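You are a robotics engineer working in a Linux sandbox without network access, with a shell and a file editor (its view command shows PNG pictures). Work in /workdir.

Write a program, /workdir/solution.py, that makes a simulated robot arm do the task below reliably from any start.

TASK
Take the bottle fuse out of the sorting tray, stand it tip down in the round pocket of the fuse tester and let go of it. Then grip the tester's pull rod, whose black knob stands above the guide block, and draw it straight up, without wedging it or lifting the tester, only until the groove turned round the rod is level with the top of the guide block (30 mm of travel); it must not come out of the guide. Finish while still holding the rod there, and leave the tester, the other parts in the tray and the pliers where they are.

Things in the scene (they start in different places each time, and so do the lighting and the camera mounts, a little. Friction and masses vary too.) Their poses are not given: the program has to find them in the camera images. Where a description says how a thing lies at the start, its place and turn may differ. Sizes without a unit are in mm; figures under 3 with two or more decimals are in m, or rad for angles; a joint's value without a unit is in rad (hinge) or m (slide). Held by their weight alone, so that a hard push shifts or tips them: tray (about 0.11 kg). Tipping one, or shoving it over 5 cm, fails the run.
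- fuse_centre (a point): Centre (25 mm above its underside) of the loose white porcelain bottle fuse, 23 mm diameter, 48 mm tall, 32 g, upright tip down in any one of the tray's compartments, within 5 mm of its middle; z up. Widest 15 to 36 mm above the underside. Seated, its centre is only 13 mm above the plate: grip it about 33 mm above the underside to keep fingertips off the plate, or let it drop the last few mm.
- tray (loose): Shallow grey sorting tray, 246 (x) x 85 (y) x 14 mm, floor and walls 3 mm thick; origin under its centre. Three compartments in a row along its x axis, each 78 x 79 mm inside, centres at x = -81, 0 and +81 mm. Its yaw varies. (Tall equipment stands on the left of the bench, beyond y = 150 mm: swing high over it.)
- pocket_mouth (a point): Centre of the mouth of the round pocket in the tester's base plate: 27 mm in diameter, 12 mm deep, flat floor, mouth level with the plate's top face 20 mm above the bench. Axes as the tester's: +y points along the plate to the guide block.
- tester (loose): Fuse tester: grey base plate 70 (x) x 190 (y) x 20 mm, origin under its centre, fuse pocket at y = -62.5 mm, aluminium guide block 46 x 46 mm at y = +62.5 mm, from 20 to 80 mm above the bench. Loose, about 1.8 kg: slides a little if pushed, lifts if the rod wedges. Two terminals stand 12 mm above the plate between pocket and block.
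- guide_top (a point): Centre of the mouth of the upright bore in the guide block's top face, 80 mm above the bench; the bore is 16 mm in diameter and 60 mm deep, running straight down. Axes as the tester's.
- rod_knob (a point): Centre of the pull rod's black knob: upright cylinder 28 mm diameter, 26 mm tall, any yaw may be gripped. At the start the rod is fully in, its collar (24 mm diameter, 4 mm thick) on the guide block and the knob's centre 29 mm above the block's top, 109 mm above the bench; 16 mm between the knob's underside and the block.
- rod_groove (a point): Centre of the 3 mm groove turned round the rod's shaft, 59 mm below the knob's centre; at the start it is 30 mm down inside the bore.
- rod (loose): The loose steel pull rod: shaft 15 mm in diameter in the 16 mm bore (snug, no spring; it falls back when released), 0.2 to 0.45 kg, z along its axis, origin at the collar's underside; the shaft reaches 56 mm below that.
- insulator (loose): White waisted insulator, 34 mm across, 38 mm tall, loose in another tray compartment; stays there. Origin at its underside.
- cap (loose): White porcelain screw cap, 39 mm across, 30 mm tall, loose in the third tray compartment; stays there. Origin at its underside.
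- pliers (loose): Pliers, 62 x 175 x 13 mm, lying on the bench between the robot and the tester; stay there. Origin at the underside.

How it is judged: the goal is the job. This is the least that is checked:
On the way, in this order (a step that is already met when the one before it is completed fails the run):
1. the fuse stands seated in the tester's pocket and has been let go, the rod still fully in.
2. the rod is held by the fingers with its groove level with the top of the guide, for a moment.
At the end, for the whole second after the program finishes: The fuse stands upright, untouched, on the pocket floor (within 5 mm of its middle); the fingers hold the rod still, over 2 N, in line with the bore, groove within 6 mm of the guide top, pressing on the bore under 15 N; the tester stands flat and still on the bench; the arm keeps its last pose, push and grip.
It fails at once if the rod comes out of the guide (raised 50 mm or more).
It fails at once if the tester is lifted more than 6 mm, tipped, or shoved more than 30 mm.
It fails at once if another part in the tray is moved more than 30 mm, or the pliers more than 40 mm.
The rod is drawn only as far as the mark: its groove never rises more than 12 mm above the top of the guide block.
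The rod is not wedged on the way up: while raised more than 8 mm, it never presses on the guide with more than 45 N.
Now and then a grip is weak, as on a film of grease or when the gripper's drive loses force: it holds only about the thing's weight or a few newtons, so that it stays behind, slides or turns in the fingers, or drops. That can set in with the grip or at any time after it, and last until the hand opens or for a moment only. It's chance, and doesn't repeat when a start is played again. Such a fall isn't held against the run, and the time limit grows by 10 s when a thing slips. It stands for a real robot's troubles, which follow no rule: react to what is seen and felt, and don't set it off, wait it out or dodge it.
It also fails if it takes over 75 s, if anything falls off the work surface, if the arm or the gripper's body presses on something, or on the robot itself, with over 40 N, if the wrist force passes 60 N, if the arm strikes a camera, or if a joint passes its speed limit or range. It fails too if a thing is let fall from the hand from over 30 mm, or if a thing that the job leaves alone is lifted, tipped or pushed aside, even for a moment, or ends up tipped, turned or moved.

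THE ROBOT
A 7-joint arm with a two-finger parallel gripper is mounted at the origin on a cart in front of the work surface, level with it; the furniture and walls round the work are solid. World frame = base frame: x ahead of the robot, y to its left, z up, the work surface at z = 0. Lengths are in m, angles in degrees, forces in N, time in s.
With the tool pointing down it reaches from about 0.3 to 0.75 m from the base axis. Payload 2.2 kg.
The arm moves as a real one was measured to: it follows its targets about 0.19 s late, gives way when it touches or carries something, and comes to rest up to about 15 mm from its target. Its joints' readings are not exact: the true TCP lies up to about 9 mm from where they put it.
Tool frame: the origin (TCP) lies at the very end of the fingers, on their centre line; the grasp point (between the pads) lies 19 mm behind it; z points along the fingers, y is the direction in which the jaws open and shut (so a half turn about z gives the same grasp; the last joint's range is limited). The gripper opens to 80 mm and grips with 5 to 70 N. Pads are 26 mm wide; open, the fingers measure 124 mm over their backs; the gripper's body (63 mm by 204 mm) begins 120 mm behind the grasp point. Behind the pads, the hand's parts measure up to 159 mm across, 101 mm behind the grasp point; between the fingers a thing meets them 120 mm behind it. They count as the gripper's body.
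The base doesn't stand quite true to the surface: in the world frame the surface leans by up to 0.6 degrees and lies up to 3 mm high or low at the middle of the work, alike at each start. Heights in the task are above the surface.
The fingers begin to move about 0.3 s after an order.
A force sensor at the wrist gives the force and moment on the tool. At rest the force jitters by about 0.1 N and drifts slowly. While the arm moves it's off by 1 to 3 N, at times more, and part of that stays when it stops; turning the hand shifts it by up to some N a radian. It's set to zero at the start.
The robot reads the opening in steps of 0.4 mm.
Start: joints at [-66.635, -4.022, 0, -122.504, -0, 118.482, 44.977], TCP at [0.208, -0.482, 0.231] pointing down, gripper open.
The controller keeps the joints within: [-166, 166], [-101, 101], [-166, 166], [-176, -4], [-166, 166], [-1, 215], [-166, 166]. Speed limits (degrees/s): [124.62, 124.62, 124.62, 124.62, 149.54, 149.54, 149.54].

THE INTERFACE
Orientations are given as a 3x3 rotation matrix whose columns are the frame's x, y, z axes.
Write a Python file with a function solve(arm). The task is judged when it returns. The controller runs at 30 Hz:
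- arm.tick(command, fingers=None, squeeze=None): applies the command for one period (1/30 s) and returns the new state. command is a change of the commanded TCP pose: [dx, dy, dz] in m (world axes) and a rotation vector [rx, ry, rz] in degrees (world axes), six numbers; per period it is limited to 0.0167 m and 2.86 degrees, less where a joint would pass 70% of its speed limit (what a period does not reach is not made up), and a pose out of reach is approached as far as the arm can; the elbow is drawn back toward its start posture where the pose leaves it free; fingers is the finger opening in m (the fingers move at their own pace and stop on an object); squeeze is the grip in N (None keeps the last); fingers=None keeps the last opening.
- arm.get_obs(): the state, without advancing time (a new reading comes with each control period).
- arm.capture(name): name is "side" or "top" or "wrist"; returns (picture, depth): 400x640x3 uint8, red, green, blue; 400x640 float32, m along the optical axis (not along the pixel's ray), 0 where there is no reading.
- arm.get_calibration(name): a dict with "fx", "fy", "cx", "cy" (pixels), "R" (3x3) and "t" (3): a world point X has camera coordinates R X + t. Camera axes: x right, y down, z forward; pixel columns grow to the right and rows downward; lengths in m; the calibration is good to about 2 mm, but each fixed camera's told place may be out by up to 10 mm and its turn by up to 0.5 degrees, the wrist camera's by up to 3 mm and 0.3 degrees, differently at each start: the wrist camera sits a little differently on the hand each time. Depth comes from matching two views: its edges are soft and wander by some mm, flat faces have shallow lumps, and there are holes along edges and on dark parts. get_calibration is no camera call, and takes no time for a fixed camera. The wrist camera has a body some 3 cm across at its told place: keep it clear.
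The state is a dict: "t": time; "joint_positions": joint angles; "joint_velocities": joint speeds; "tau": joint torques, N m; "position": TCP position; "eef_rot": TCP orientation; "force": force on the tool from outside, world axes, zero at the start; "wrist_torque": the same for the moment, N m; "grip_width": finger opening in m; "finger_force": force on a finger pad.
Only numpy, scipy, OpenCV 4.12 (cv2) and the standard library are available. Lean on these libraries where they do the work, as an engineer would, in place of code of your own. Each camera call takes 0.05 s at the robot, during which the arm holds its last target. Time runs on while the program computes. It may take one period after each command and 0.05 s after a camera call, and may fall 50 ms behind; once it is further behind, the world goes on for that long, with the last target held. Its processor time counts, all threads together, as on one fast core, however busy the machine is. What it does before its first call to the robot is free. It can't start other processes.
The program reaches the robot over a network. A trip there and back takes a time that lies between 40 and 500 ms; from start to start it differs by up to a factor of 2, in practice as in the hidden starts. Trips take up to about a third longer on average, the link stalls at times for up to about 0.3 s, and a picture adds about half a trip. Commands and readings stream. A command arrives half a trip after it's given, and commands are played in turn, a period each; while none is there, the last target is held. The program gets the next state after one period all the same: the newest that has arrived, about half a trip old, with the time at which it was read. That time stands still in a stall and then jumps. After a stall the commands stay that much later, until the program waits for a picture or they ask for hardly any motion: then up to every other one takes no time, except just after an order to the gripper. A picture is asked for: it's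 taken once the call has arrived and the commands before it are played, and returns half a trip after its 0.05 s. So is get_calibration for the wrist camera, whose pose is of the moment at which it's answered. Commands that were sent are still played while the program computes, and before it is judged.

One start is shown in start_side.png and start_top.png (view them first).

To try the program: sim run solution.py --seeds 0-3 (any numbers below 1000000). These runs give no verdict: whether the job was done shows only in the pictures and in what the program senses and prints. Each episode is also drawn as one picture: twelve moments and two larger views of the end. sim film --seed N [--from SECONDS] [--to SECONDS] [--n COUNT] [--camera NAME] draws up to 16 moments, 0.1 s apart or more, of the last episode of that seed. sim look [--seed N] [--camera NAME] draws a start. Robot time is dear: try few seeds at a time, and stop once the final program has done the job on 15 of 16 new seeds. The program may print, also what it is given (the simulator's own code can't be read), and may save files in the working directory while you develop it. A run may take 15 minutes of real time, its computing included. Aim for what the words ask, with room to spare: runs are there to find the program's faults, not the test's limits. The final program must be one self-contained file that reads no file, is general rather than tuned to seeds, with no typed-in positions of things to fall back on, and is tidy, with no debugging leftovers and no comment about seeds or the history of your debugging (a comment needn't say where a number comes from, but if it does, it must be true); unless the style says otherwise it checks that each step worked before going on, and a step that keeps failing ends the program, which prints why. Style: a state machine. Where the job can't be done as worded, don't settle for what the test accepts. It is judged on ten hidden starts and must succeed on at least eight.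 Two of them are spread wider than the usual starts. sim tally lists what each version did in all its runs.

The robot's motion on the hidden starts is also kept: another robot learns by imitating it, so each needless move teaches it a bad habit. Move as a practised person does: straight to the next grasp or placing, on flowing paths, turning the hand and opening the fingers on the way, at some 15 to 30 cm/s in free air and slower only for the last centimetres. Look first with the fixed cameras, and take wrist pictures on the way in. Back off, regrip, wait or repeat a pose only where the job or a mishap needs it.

View /workdir/start_side.png

View /workdir/start_top.png

```bash
cd /workdir; ls -la; sim --help; sim run --help; sim film --help; sim look --help; python3 -c "import numpy,scipy,cv2;print(numpy.__version__,scipy.__version__,cv2.__version__)"; nproc
```

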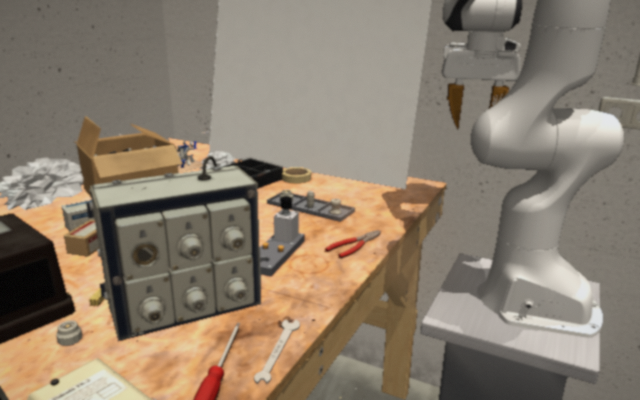

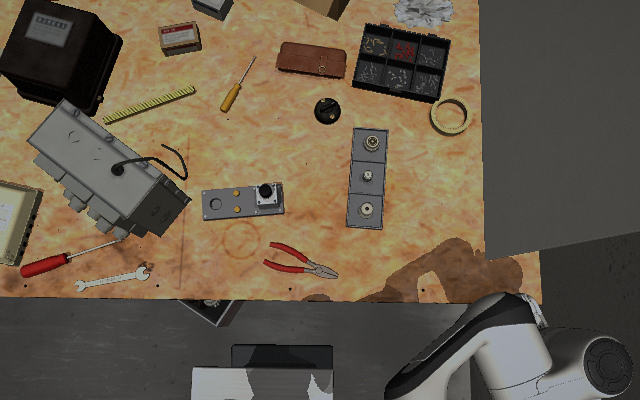

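```text
total 708
drwxr-xr-x  3 agent agent   4096 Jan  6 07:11 .
drwxr-xr-x 23 root  root    4096 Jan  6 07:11 ..
drwxr-xr-x  2 agent agent   4096 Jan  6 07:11 pics
-rw-r--r--  1 agent agent 315215 Jan  1  1970 start_side.png
-rw-r--r--  1 agent agent 397245 Jan  1  1970 start_top.png
usage: sim [-h] {run,look,film,tally} ...

positional arguments:
  {run,look,film,tally}

options:
  -h, --help            show this help message and exit
usage: sim run [-h] [--seeds SEEDS] [--film] program

positional arguments:
  program

options:
  -h, --help     show this help message and exit
  --seeds SEEDS
  --film
usage: sim film [-h] [--seed SEED] [--from START] [--to STOP] [--n N]
                [--camera CAMERA]

options:
  -h, --help       show this help message and exit
  --seed SEED
  --from START
  --to STOP
  --n N
  --camera CAMERA
usage: sim look [-h] [--seed SEED] [--camera CAMERA]

options:
  -h, --help       show this help message and exit
  --seed SEED
  --camera CAMERA
2.3.5 1.16.1 4.12.0
4
```

```bash
cd /workdir; mkdir -p data; cat > grab.py <<'E'
import numpy as np, pickle, time, os
def solve(arm):
    d={'obs':arm.get_obs()}
    for n in ('top','side','wrist'):
        t=arm.get_obs()['t']
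        d[n]=(arm.capture(n),arm.get_calibration(n))
        s=arm.tick([0]*6)
        print(n,t,s['t'])
    print(d['obs']); print(d['top'][1],d['wrist'][1])
    k=len(os.listdir('data'))
    pickle.dump(d,open('data/s%d.pkl'%k,'wb'))
E
sim run grab.py --seeds 0-5; ls data pics; sim tally
```

```text
seed 0: ran (2.22 s)
  peaks (forces smoothed over 0.04 s; joint_speed as a share of its limit): {'wrist_N': 0.05, 'joint_speed': 0.0}
  printed:
    top 0.0 0.1917
    side 0.1917 0.4167
    wrist 0.4167 0.8083
    {'t': 0.0, 'joint_positions': array([-6.66358296e+01, -4.00029565e+00,  3.83631882e-03, -1.22483447e+02,
           -8.62210288e-06,  1.18475589e+02,  4.49787752e+01]), 'joint_velocities': array([-0.06915036, -0.02779338, -0.05481167, -0.01787095,  0.03625966,
            0.10756175,  0.01271613]), 'tau': array([ 8.78449374e-02, -2.80414881e+01,  3.97732353e-02,  2.25662533e+01,
            5.66010709e-01,  2.37849288e+00,  7.95788078e-03]), 'position': array([ 0.20826357, -0.48200847,  0.23105812]), 'eef_rot': array([[ 3.96609831e-01, -9.17987276e-01, -5.67589753e-05],
           [-9.17987268e-01, -3.96609835e-01,  1.19253480e-04],
           [-1.31984345e-04,  4.80691441e-06, -9.99999991e-01]]), 'force': array([0., 0., 0.]), 'wrist_torque': array([-0.00232771, -0.00150565, -0.00350125]), 'finger_force': 0.0, 'grip_width': 0.080416}
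    {'fx': 586.5527804500571, 'fy': 586.5527804500571, 'cx': 313.5611087185869, 'cy': 194.40322804698374, 'R': array([[-0.00725719, -0.99993328,  0.00898742],
           [-0.97844813,  0.0052459 , -0.20642609],
           [ 0.20636517, -0.0102918 , -0.97842092]]), 't': array([-0.09971717,  0.54599854,  1.29452342])} {'fx': 354.7763348713994, 'fy': 354.7763348713994, 'cx': 314.98569212929897, 'cy': 194.82700978836633, 'R': array([[-9.17877360e-01, -3.96863798e-01,  5.26795098e-04],
           [-3.86474298e-01,  8.94148410e-01,  2.26133230e-01],
           [-9.02151255e-02,  2.07358979e-01, -9.74096240e-01]]), 't': array([-0.00958732,  0.48195172,  0.5389005 ])}
seed 1: ran (2.28 s)
  peaks (forces smoothed over 0.04 s; joint_speed as a share of its limit): {'wrist_N': 0.05, 'joint_speed': 0.0}
  printed:
    top 0.0 0.2
    side 0.2 0.5
    wrist 0.5 0.85
    {'t': 0.0, 'joint_positions': array([-6.66348083e+01, -3.99935966e+00,  2.41199165e-03, -1.22484463e+02,
            2.79889395e-04,  1.18478290e+02,  4.49767565e+01]), 'joint_velocities': array([-0.0593617 , -0.00293368,  0.07290047,  0.04003831,  0.04466231,
            0.05675093,  0.03189391]), 'tau': array([ 8.83902899e-02, -2.80374301e+01,  4.17240352e-02,  2.25710838e+01,
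            5.69625471e-01,  2.38005142e+00,  7.89434434e-03]), 'position': array([ 0.20826365, -0.48201449,  0.23104544]), 'eef_rot': array([[ 3.96633570e-01, -9.17977020e-01, -4.59184854e-05],
           [-9.17977013e-01, -3.96633572e-01,  1.09699602e-04],
           [-1.18914527e-04, -1.35843077e-06, -9.99999993e-01]]), 'force': array([0., 0., 0.]), 'wrist_torque': array([ 0.00345506, -0.00790503,  0.00233878]), 'finger_force': 0.0, 'grip_width': 0.080416}
    {'fx': 586.5527804500571, 'fy': 586.5527804500571, 'cx': 313.5611087185869, 'cy': 194.40322804698374, 'R': array([[-0.01885572, -0.99978263,  0.00889652],
           [-0.98298643,  0.01691144, -0.182898  ],
           [ 0.18270779, -0.01219383, -0.98309164]]), 't': array([-0.10576059,  0.50946249,  1.30047757])} {'fx': 354.7763348713994, 'fy': 354.7763348713994, 'cx': 314.98569212929897, 'cy': 194.82700978836633, 'R': array([[-9.17877321e-01, -3.96863888e-01,  5.26905557e-04],
           [-3.86474354e-01,  8.94148363e-01,  2.26133320e-01],
           [-9.02152800e-02,  2.07359010e-01, -9.74096219e-01]]), 't': array([-0.00958627,  0.48195111,  0.53890308])}
seed 2: ran (2.17 s)
  peaks (forces smoothed over 0.04 s; joint_speed as a share of its limit): {'wrist_N': 0.05, 'joint_speed': 0.0}
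  printed:
    top 0.0 0.2583
    side 0.2583 0.475
    wrist 0.475 0.7833
    {'t': 0.0, 'joint_positions': array([-6.66334336e+01, -3.99932470e+00,  3.06886597e-03, -1.22483542e+02,
           -8.31286686e-04,  1.18479110e+02,  4.49774371e+01]), 'joint_velocities': array([ 0.03951721,  0.02377434,  0.04074198, -0.0666719 ,  0.03639885,
            0.02259534,  0.01120187]), 'tau': array([ 8.77717306e-02, -2.80411549e+01,  3.56591225e-02,  2.25662090e+01,
            5.67122425e-01,  2.37876829e+00,  3.56857672e-03]), 'position': array([ 0.20828096, -0.48201922,  0.23105385]), 'eef_rot': array([[ 3.96663678e-01, -9.17964010e-01, -5.04955240e-05],
           [-9.17964007e-01, -3.96663681e-01,  7.52895741e-05],
           [-8.91428598e-05,  1.64884342e-05, -9.99999996e-01]]), 'force': array([0., 0., 0.]), 'wrist_torque': array([ 0.00087015,  0.00453961, -0.00247244]), 'finger_force': 0.0, 'grip_width': 0.080416}
    {'fx': 586.5527804500571, 'fy': 586.5527804500571, 'cx': 313.5611087185869, 'cy': 194.40322804698374, 'R': array([[-2.50779312e-02, -9.99685320e-01, -5.98962092e-04],
           [-9.78789944e-01,  2.46756057e-02, -2.03374923e-01],
           [ 2.03325705e-01, -4.51396426e-03, -9.79100752e-01]]), 't': array([-0.10048697,  0.53425061,  1.32512395])} {'fx': 354.7763348713994, 'fy': 354.7763348713994, 'cx': 314.98569212929897, 'cy': 194.82700978836633, 'R': array([[-9.17877370e-01, -3.96863776e-01,  5.26799194e-04],
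           [-3.86474275e-01,  8.94148419e-01,  2.26133233e-01],
           [-9.02151256e-02,  2.07358983e-01, -9.74096239e-01]]), 't': array([-0.00958457,  0.48194683,  0.53890497])}
seed 3: ran (2.09 s)
  peaks (forces smoothed over 0.04 s; joint_speed as a share of its limit): {'wrist_N': 0.05, 'joint_speed': 0.0}
  printed:
    top 0.0 0.175
    side 0.175 0.4
    wrist 0.4 0.6833
    {'t': 0.0, 'joint_positions': array([-6.66344241e+01, -3.99950847e+00,  2.04877357e-03, -1.22483658e+02,
            1.65448323e-03,  1.18477752e+02,  4.49777592e+01]), 'joint_velocities': array([ 0.00457575,  0.03698564, -0.01258367, -0.0510863 ,  0.00396802,
           -0.03478944,  0.00247246]), 'tau': array([ 9.18915978e-02, -2.80394220e+01,  3.77777284e-02,  2.25625031e+01,
            5.67016926e-01,  2.38112362e+00,  8.74125385e-03]), 'position': array([ 0.2082703 , -0.48201519,  0.23105251]), 'eef_rot': array([[ 3.96607353e-01, -9.17988348e-01, -2.32744531e-05],
           [-9.17988341e-01, -3.96607353e-01,  1.11574376e-04],
           [-1.11654796e-04, -2.28855414e-05, -9.99999994e-01]]), 'force': array([0., 0., 0.]), 'wrist_torque': array([-0.0022995 , -0.00319671, -0.00488833]), 'finger_force': 0.0, 'grip_width': 0.080416}
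    {'fx': 586.5527804500571, 'fy': 586.5527804500571, 'cx': 313.5611087185869, 'cy': 194.40322804698374, 'R': array([[-0.01212626, -0.99991236,  0.00531366],
           [-0.98181434,  0.01089959, -0.18953048],
           [ 0.18945596, -0.00751533, -0.98186046]]), 't': array([-0.11209051,  0.52745751,  1.32354305])} {'fx': 354.7763348713994, 'fy': 354.7763348713994, 'cx': 314.98569212929897, 'cy': 194.82700978836633, 'R': array([[-9.17877404e-01, -3.96863696e-01,  5.26889127e-04],
           [-3.86474173e-01,  8.94148449e-01,  2.26133290e-01],
           [-9.02152105e-02,  2.07359009e-01, -9.74096226e-01]]), 't': array([-0.00958656,  0.48195037,  0.53890179])}
seed 4: ran (2.13 s)
  peaks (forces smoothed over 0.04 s; joint_speed as a share of its limit): {'wrist_N': 0.05, 'joint_speed': 0.0}
  printed:
    top 0.0 0.1667
    side 0.1667 0.4
    wrist 0.4 0.7417
    {'t': 0.0, 'joint_positions': array([-6.66345676e+01, -3.99931666e+00,  2.78046147e-03, -1.22482839e+02,
            4.92937147e-04,  1.18477682e+02,  4.49755428e+01]), 'joint_velocities': array([-0.02156498, -0.02979619, -0.03010485, -0.00208376,  0.02964133,
           -0.00746897,  0.0022989 ]), 'tau': array([ 8.92279930e-02, -2.80444390e+01,  3.62948253e-02,  2.25669532e+01,
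            5.65170919e-01,  2.38411048e+00,  2.58554118e-03]), 'position': array([ 0.20827293, -0.48201985,  0.23105729]), 'eef_rot': array([[ 3.96661133e-01, -9.17965111e-01, -3.65919142e-05],
           [-9.17965106e-01, -3.96661134e-01,  9.52208756e-05],
           [-1.01924032e-04, -4.18031994e-06, -9.99999995e-01]]), 'force': array([0., 0., 0.]), 'wrist_torque': array([ 0.00907967, -0.0065214 ,  0.00975053]), 'finger_force': 0.0, 'grip_width': 0.080416}
    {'fx': 586.5527804500571, 'fy': 586.5527804500571, 'cx': 313.5611087185869, 'cy': 194.40322804698374, 'R': array([[-0.07518258, -0.99716842,  0.00164863],
           [-0.97522563,  0.07318304, -0.20875636],
           [ 0.20804459, -0.01730262, -0.97796629]]), 't': array([-0.08301729,  0.55051364,  1.28063597])} {'fx': 354.7763348713994, 'fy': 354.7763348713994, 'cx': 314.98569212929897, 'cy': 194.82700978836633, 'R': array([[-9.17877305e-01, -3.96863925e-01,  5.26881022e-04],
           [-3.86474397e-01,  8.94148348e-01,  2.26133309e-01],
           [-9.02152623e-02,  2.07359006e-01, -9.74096222e-01]]), 't': array([-0.00958628,  0.48195226,  0.53890354])}
seed 5: ran (2.26 s)
  peaks (forces smoothed over 0.04 s; joint_speed as a share of its limit): {'wrist_N': 0.05, 'joint_speed': 0.0}
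  printed:
    top 0.0 0.1167
    side 0.1167 0.55
    wrist 0.55 0.8667
    {'t': 0.0, 'joint_positions': array([-6.66343472e+01, -4.00039961e+00,  2.51489515e-03, -1.22485215e+02,
            6.86953908e-04,  1.18476399e+02,  4.49752335e+01]), 'joint_velocities': array([-0.03504376, -0.05940749,  0.02098214, -0.01891446,  0.03347408,
           -0.07848606, -0.03651171]), 'tau': array([ 9.09205498e-02, -2.80454246e+01,  4.00139919e-02,  2.25606353e+01,
            5.64438654e-01,  2.37776051e+00,  9.61386487e-03]), 'position': array([ 0.20826434, -0.48199893,  0.23104596]), 'eef_rot': array([[ 3.96663891e-01, -9.17963918e-01, -5.14015727e-05],
           [-9.17963908e-01, -3.96663894e-01,  1.37814018e-04],
           [-1.46897444e-04, -7.48105598e-06, -9.99999989e-01]]), 'force': array([0., 0., 0.]), 'wrist_torque': array([-0.00076734,  0.00205392,  0.00329245]), 'finger_force': 0.0, 'grip_width': 0.080416}
    {'fx': 586.5527804500571, 'fy': 586.5527804500571, 'cx': 313.5611087185869, 'cy': 194.40322804698374, 'R': array([[-0.03934311, -0.99921471,  0.00469826],
           [-0.97601297,  0.03742112, -0.21447226],
           [ 0.21412803, -0.01302357, -0.97671878]]), 't': array([-0.09824855,  0.53788317,  1.313418  ])} {'fx': 354.7763348713994, 'fy': 354.7763348713994, 'cx': 314.98569212929897, 'cy': 194.82700978836633, 'R': array([[-9.17877240e-01, -3.96864075e-01,  5.26861815e-04],
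           [-3.86474538e-01,  8.94148264e-01,  2.26133396e-01],
           [-9.02153134e-02,  2.07359078e-01, -9.74096202e-01]]), 't': array([-0.00958549,  0.481947  ,  0.5389033 ])}
seed 0 drawn, picture: /workdir/pics/film_6_0.png
seed 1 drawn, picture: /workdir/pics/film_6_1.png
seed 2 drawn, picture: /workdir/pics/film_6_2.png
seed 3 drawn, picture: /workdir/pics/film_6_3.png
seed 4 drawn, picture: /workdir/pics/film_6_4.png
seed 5 drawn, picture: /workdir/pics/film_6_5.png
6 run
data:
s0.pkl
s1.pkl
s2.pkl
s3.pkl
s4.pkl
s5.pkl

pics:
film_6_0.png
film_6_1.png
film_6_2.png
film_6_3.png
film_6_4.png
film_6_5.png
version 1, grab.py: 6 runs, on seeds 0-5; peak wrist force 0 N, highest fall 0 mm, largest shift of a thing to be left alone 0 mm
The program as it stands hasn't run.
```

```bash
cd /workdir; cat > v.py <<'E'
import pickle,numpy as np,cv2
def cloud(dep,c):
    v,u=np.mgrid[:400,:640]
    P=np.stack([(u-c['cx'])/c['fx']*dep,(v-c['cy'])/c['fy']*dep,dep],-1)
    return (P-c['t'])@c['R']
rows=[]
for k in range(6):
    d=pickle.load(open(f'data/s{k}.pkl','rb'))
    (im,dep),c=d['top']
    W=cloud(dep,c)
    z=cv2.applyColorMap(np.clip((W[...,2]+.01)/.1*255,0,255).astype(np.uint8),cv2.COLORMAP_TURBO); z[dep==0]=0
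    a=np.hstack([im[60:320,130:470,::-1],z[60:320,130:470]])
    rows.append(cv2.resize(a,None,fx=1.5,fy=1.5,interpolation=cv2.INTER_NEAREST))
cv2.imwrite('a.png',np.vstack([np.hstack(rows[i:i+2]) for i in (0,2,4)]))
d=pickle.load(open(f'data/s0.pkl','rb'))
(im,dep),c=d['wrist']
z=cv2.applyColorMap(np.clip(dep/.5*255,0,255).astype(np.uint8),cv2.COLORMAP_TURBO)
cv2.imwrite('b.png',np.hstack([im[...,::-1],z]))
o=d['obs'];print(o['eef_rot'].T@(-c['R'].T@c['t']-o['position']),o['eef_rot'].T@c['R'].T)
E
python3 v.py
```

View /workdir/a.png

View /workdir/b.png

View /workdir/pics/film_6_1.png

```text
[ 0.06622584  0.00921693 -0.18491732] [[ 2.79259191e-04 -9.74121599e-01 -2.26024406e-01]
 [ 9.99999810e-01  1.47762829e-04  5.98697179e-04]
 [-5.49805848e-04 -2.26024530e-01  9.74121455e-01]]
```

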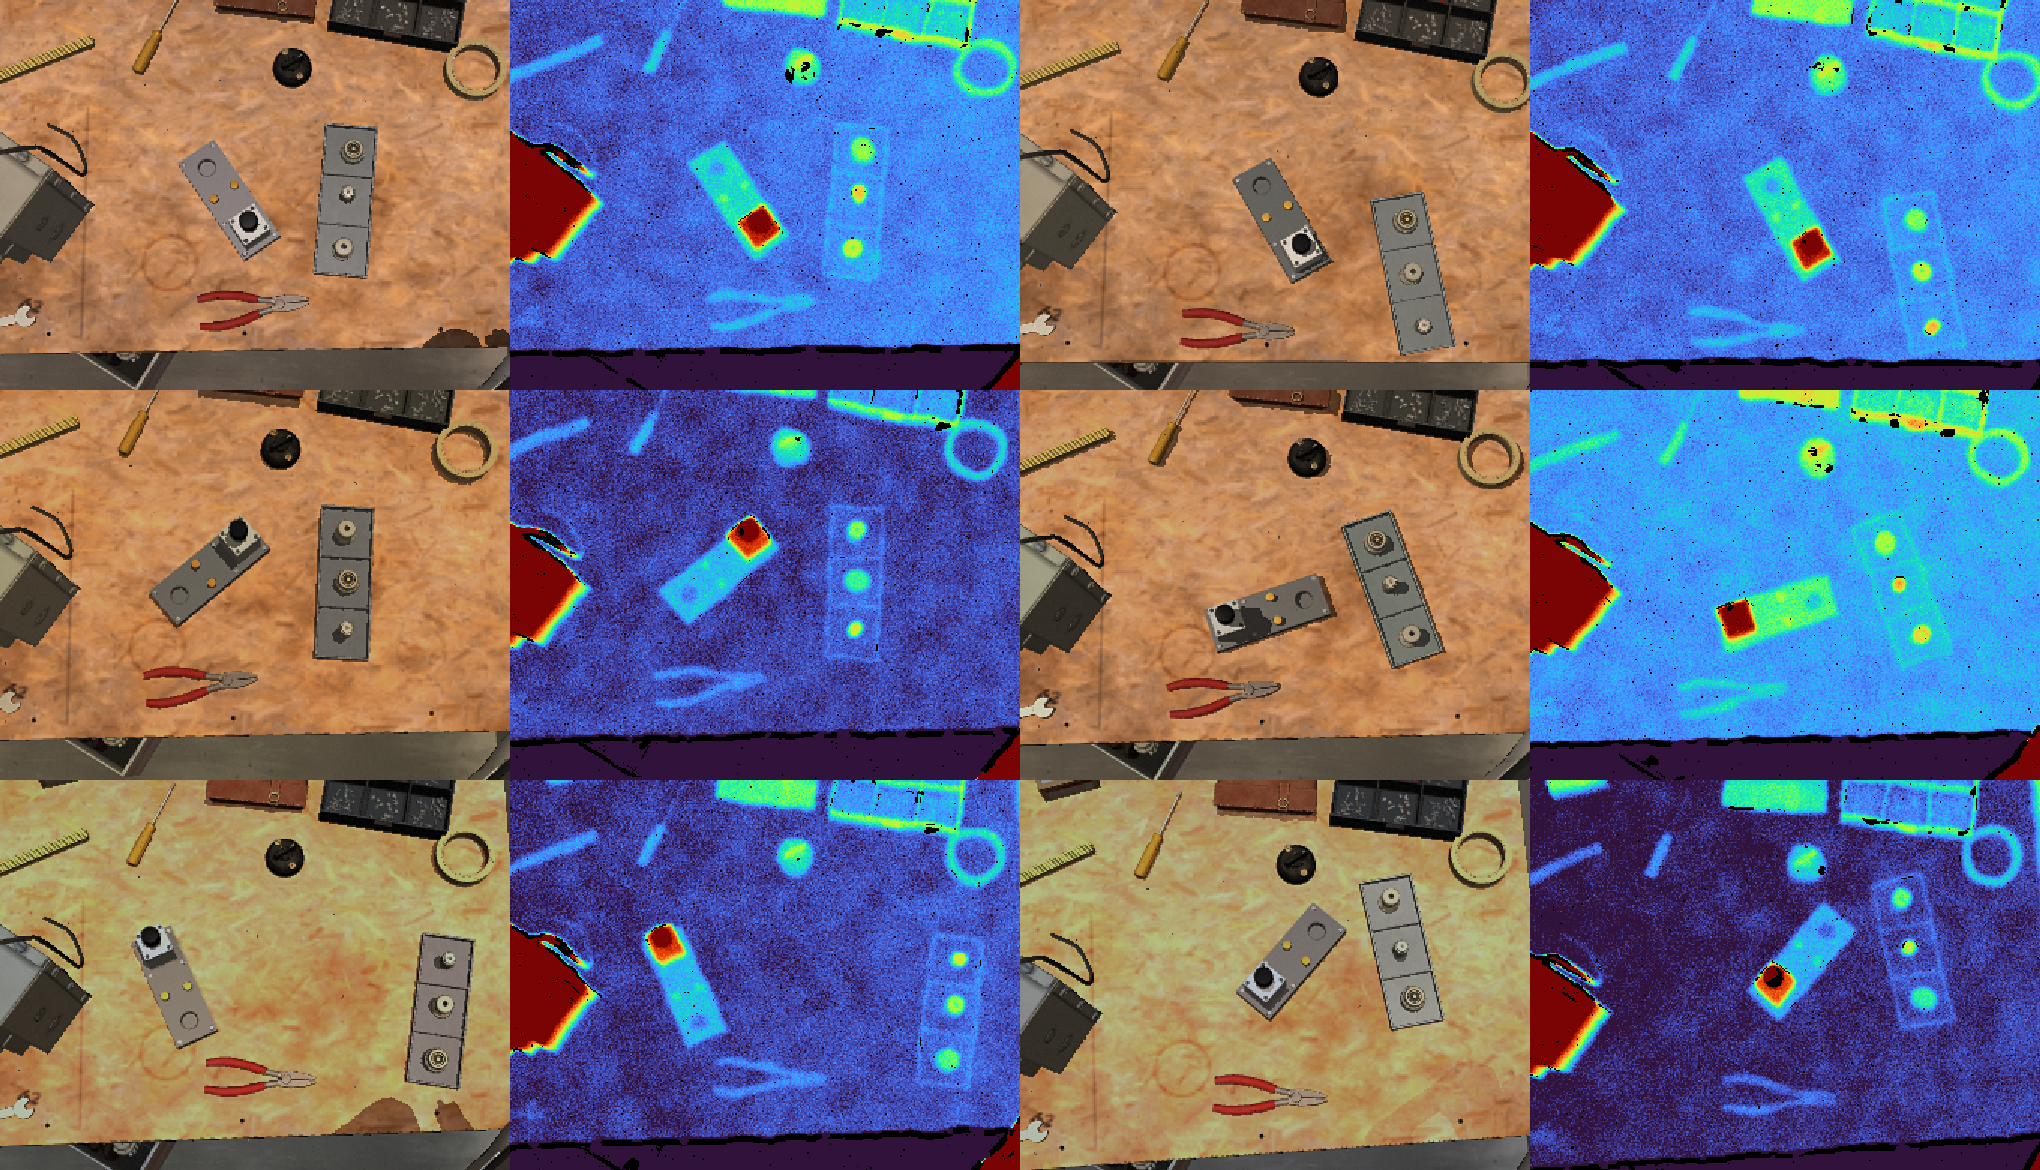

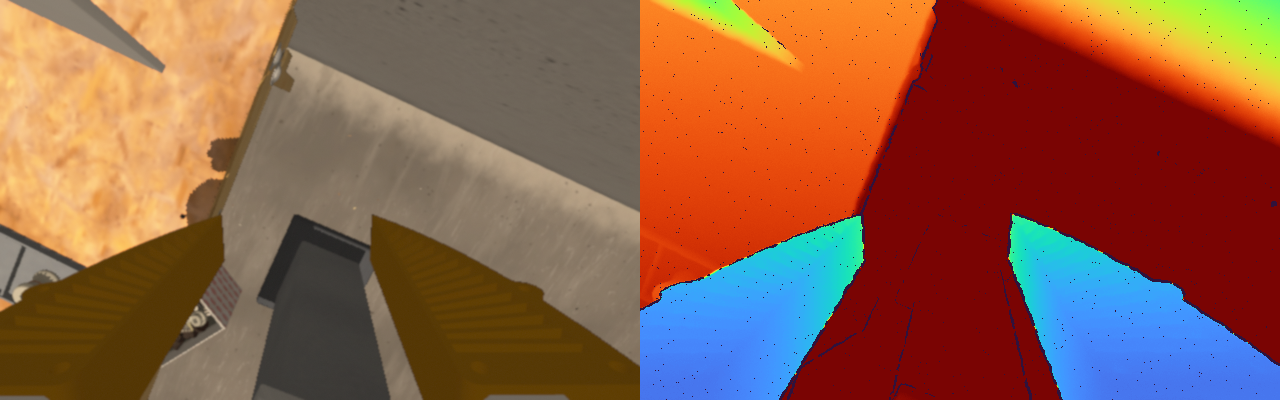

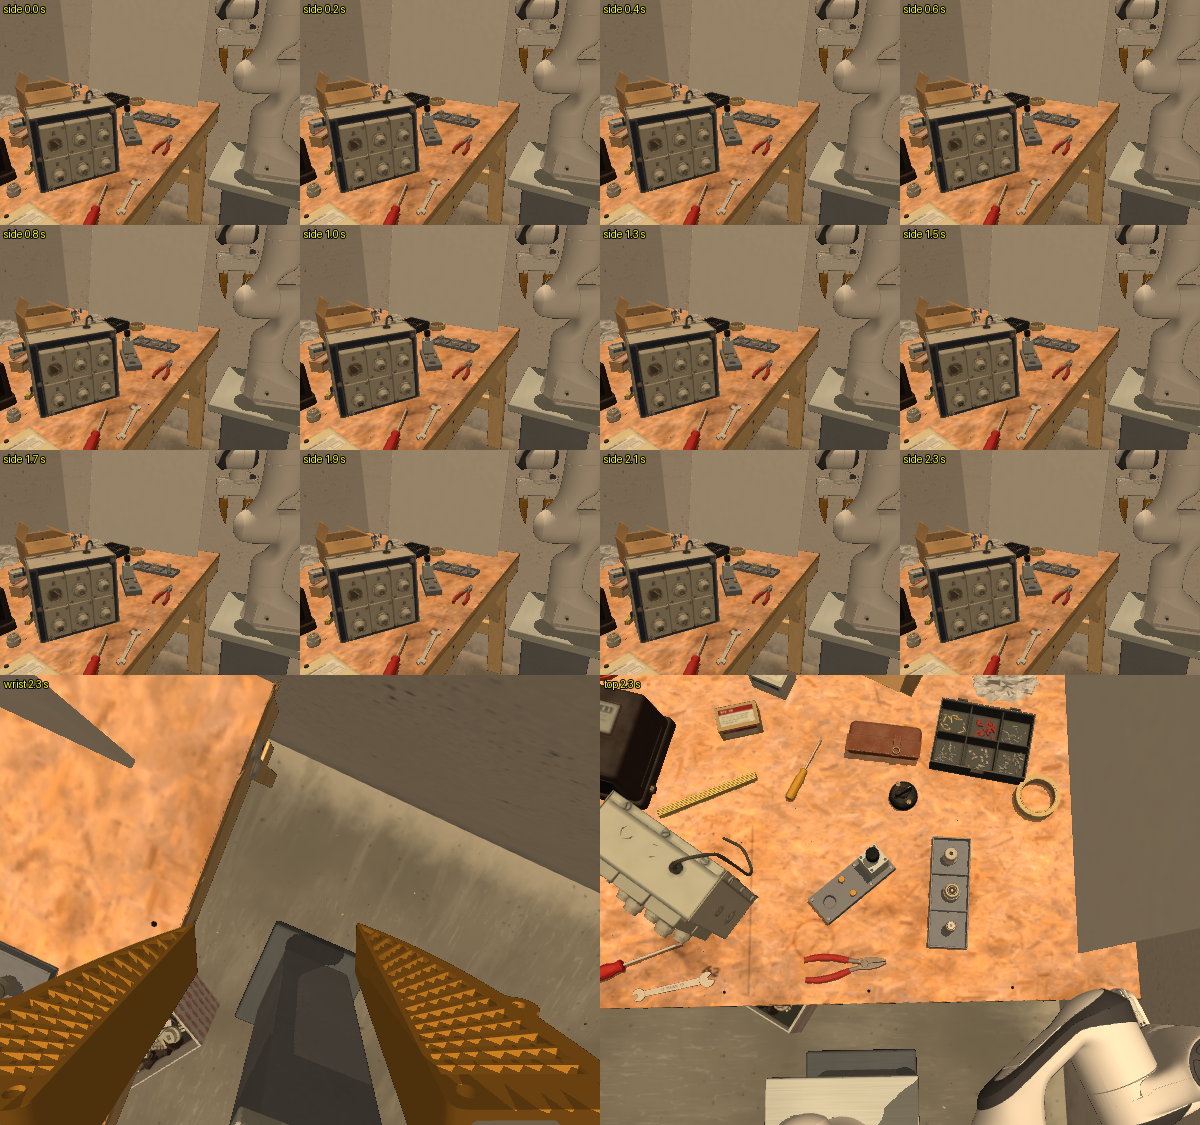

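```bash
cd /workdir; cat > v2.py <<'E'
import pickle,numpy as np,cv2
from v import cloud
d=pickle.load(open(f'data/s0.pkl','rb'))
out=[]
for n in ('top','side','wrist'):
    (im,dep),c=d[n]
    print(n,-c['R'].T@c['t'])
    W=cloud(dep,c)[dep>0]
    H=np.full((300,400),-1.)
    i=((1.2-W[:,0])/.004).astype(int);j=((.7-W[:,1])/.004).astype(int)
    ok=(i>=0)&(i<300)&(j>=0)&(j<400)
    np.maximum.at(H,(i[ok],j[ok]),W[ok,2])
    z=cv2.applyColorMap(np.clip(np.sqrt(np.maximum(H,0)/.6)*255,0,255).astype(np.uint8),cv2.COLORMAP_TURBO); z[H<-.05]=0
    z=cv2.resize(z,None,fx=2,fy=2,interpolation=0)
    for x in np.arange(0,1.2,.1):
        cv2.line(z,(0,int((1.2-x)/.002)),(800,int((1.2-x)/.002)),(128,128,128));cv2.putText(z,'%.1f'%x,(0,int((1.2-x)/.002)),0,.4,(255,255,255))
    for y in np.arange(-.8,.7,.1):
        cv2.line(z,(int((.7-y)/.002),0),(int((.7-y)/.002),600),(128,128,128));cv2.putText(z,'%.1f'%y,(int((.7-y)/.002),590),0,.4,(255,255,255))
    out.append(z)
    if n=='top':
        m=(W[:,1]>.1)&(W[:,1]<.35)&(W[:,0]>.35)&(W[:,0]<.7)&(W[:,2]>.05); print(np.percentile(W[m,2],[50,90,99,100]),W[m&(W[:,2]>.13),1].min())
cv2.imwrite('a.png',np.vstack([np.hstack(out[:2]),np.hstack([out[2],out[2]*0])]))
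E
python3 v2.py
```

View /workdir/a.png

```text
[ 0.06622584  0.00921693 -0.18491732] [[ 2.79259191e-04 -9.74121599e-01 -2.26024406e-01]
 [ 9.99999810e-01  1.47762829e-04  5.98697179e-04]
 [-5.49805848e-04 -2.26024530e-01  9.74121455e-01]]
top [ 0.26575299 -0.1078829   1.40009948]
[0.24799012 0.25375139 0.2707684  0.28302663] 0.17830622182076628
side [-0.06226296  0.99199876  0.54097078]
wrist [ 0.22607922 -0.54648588  0.41596222]
```

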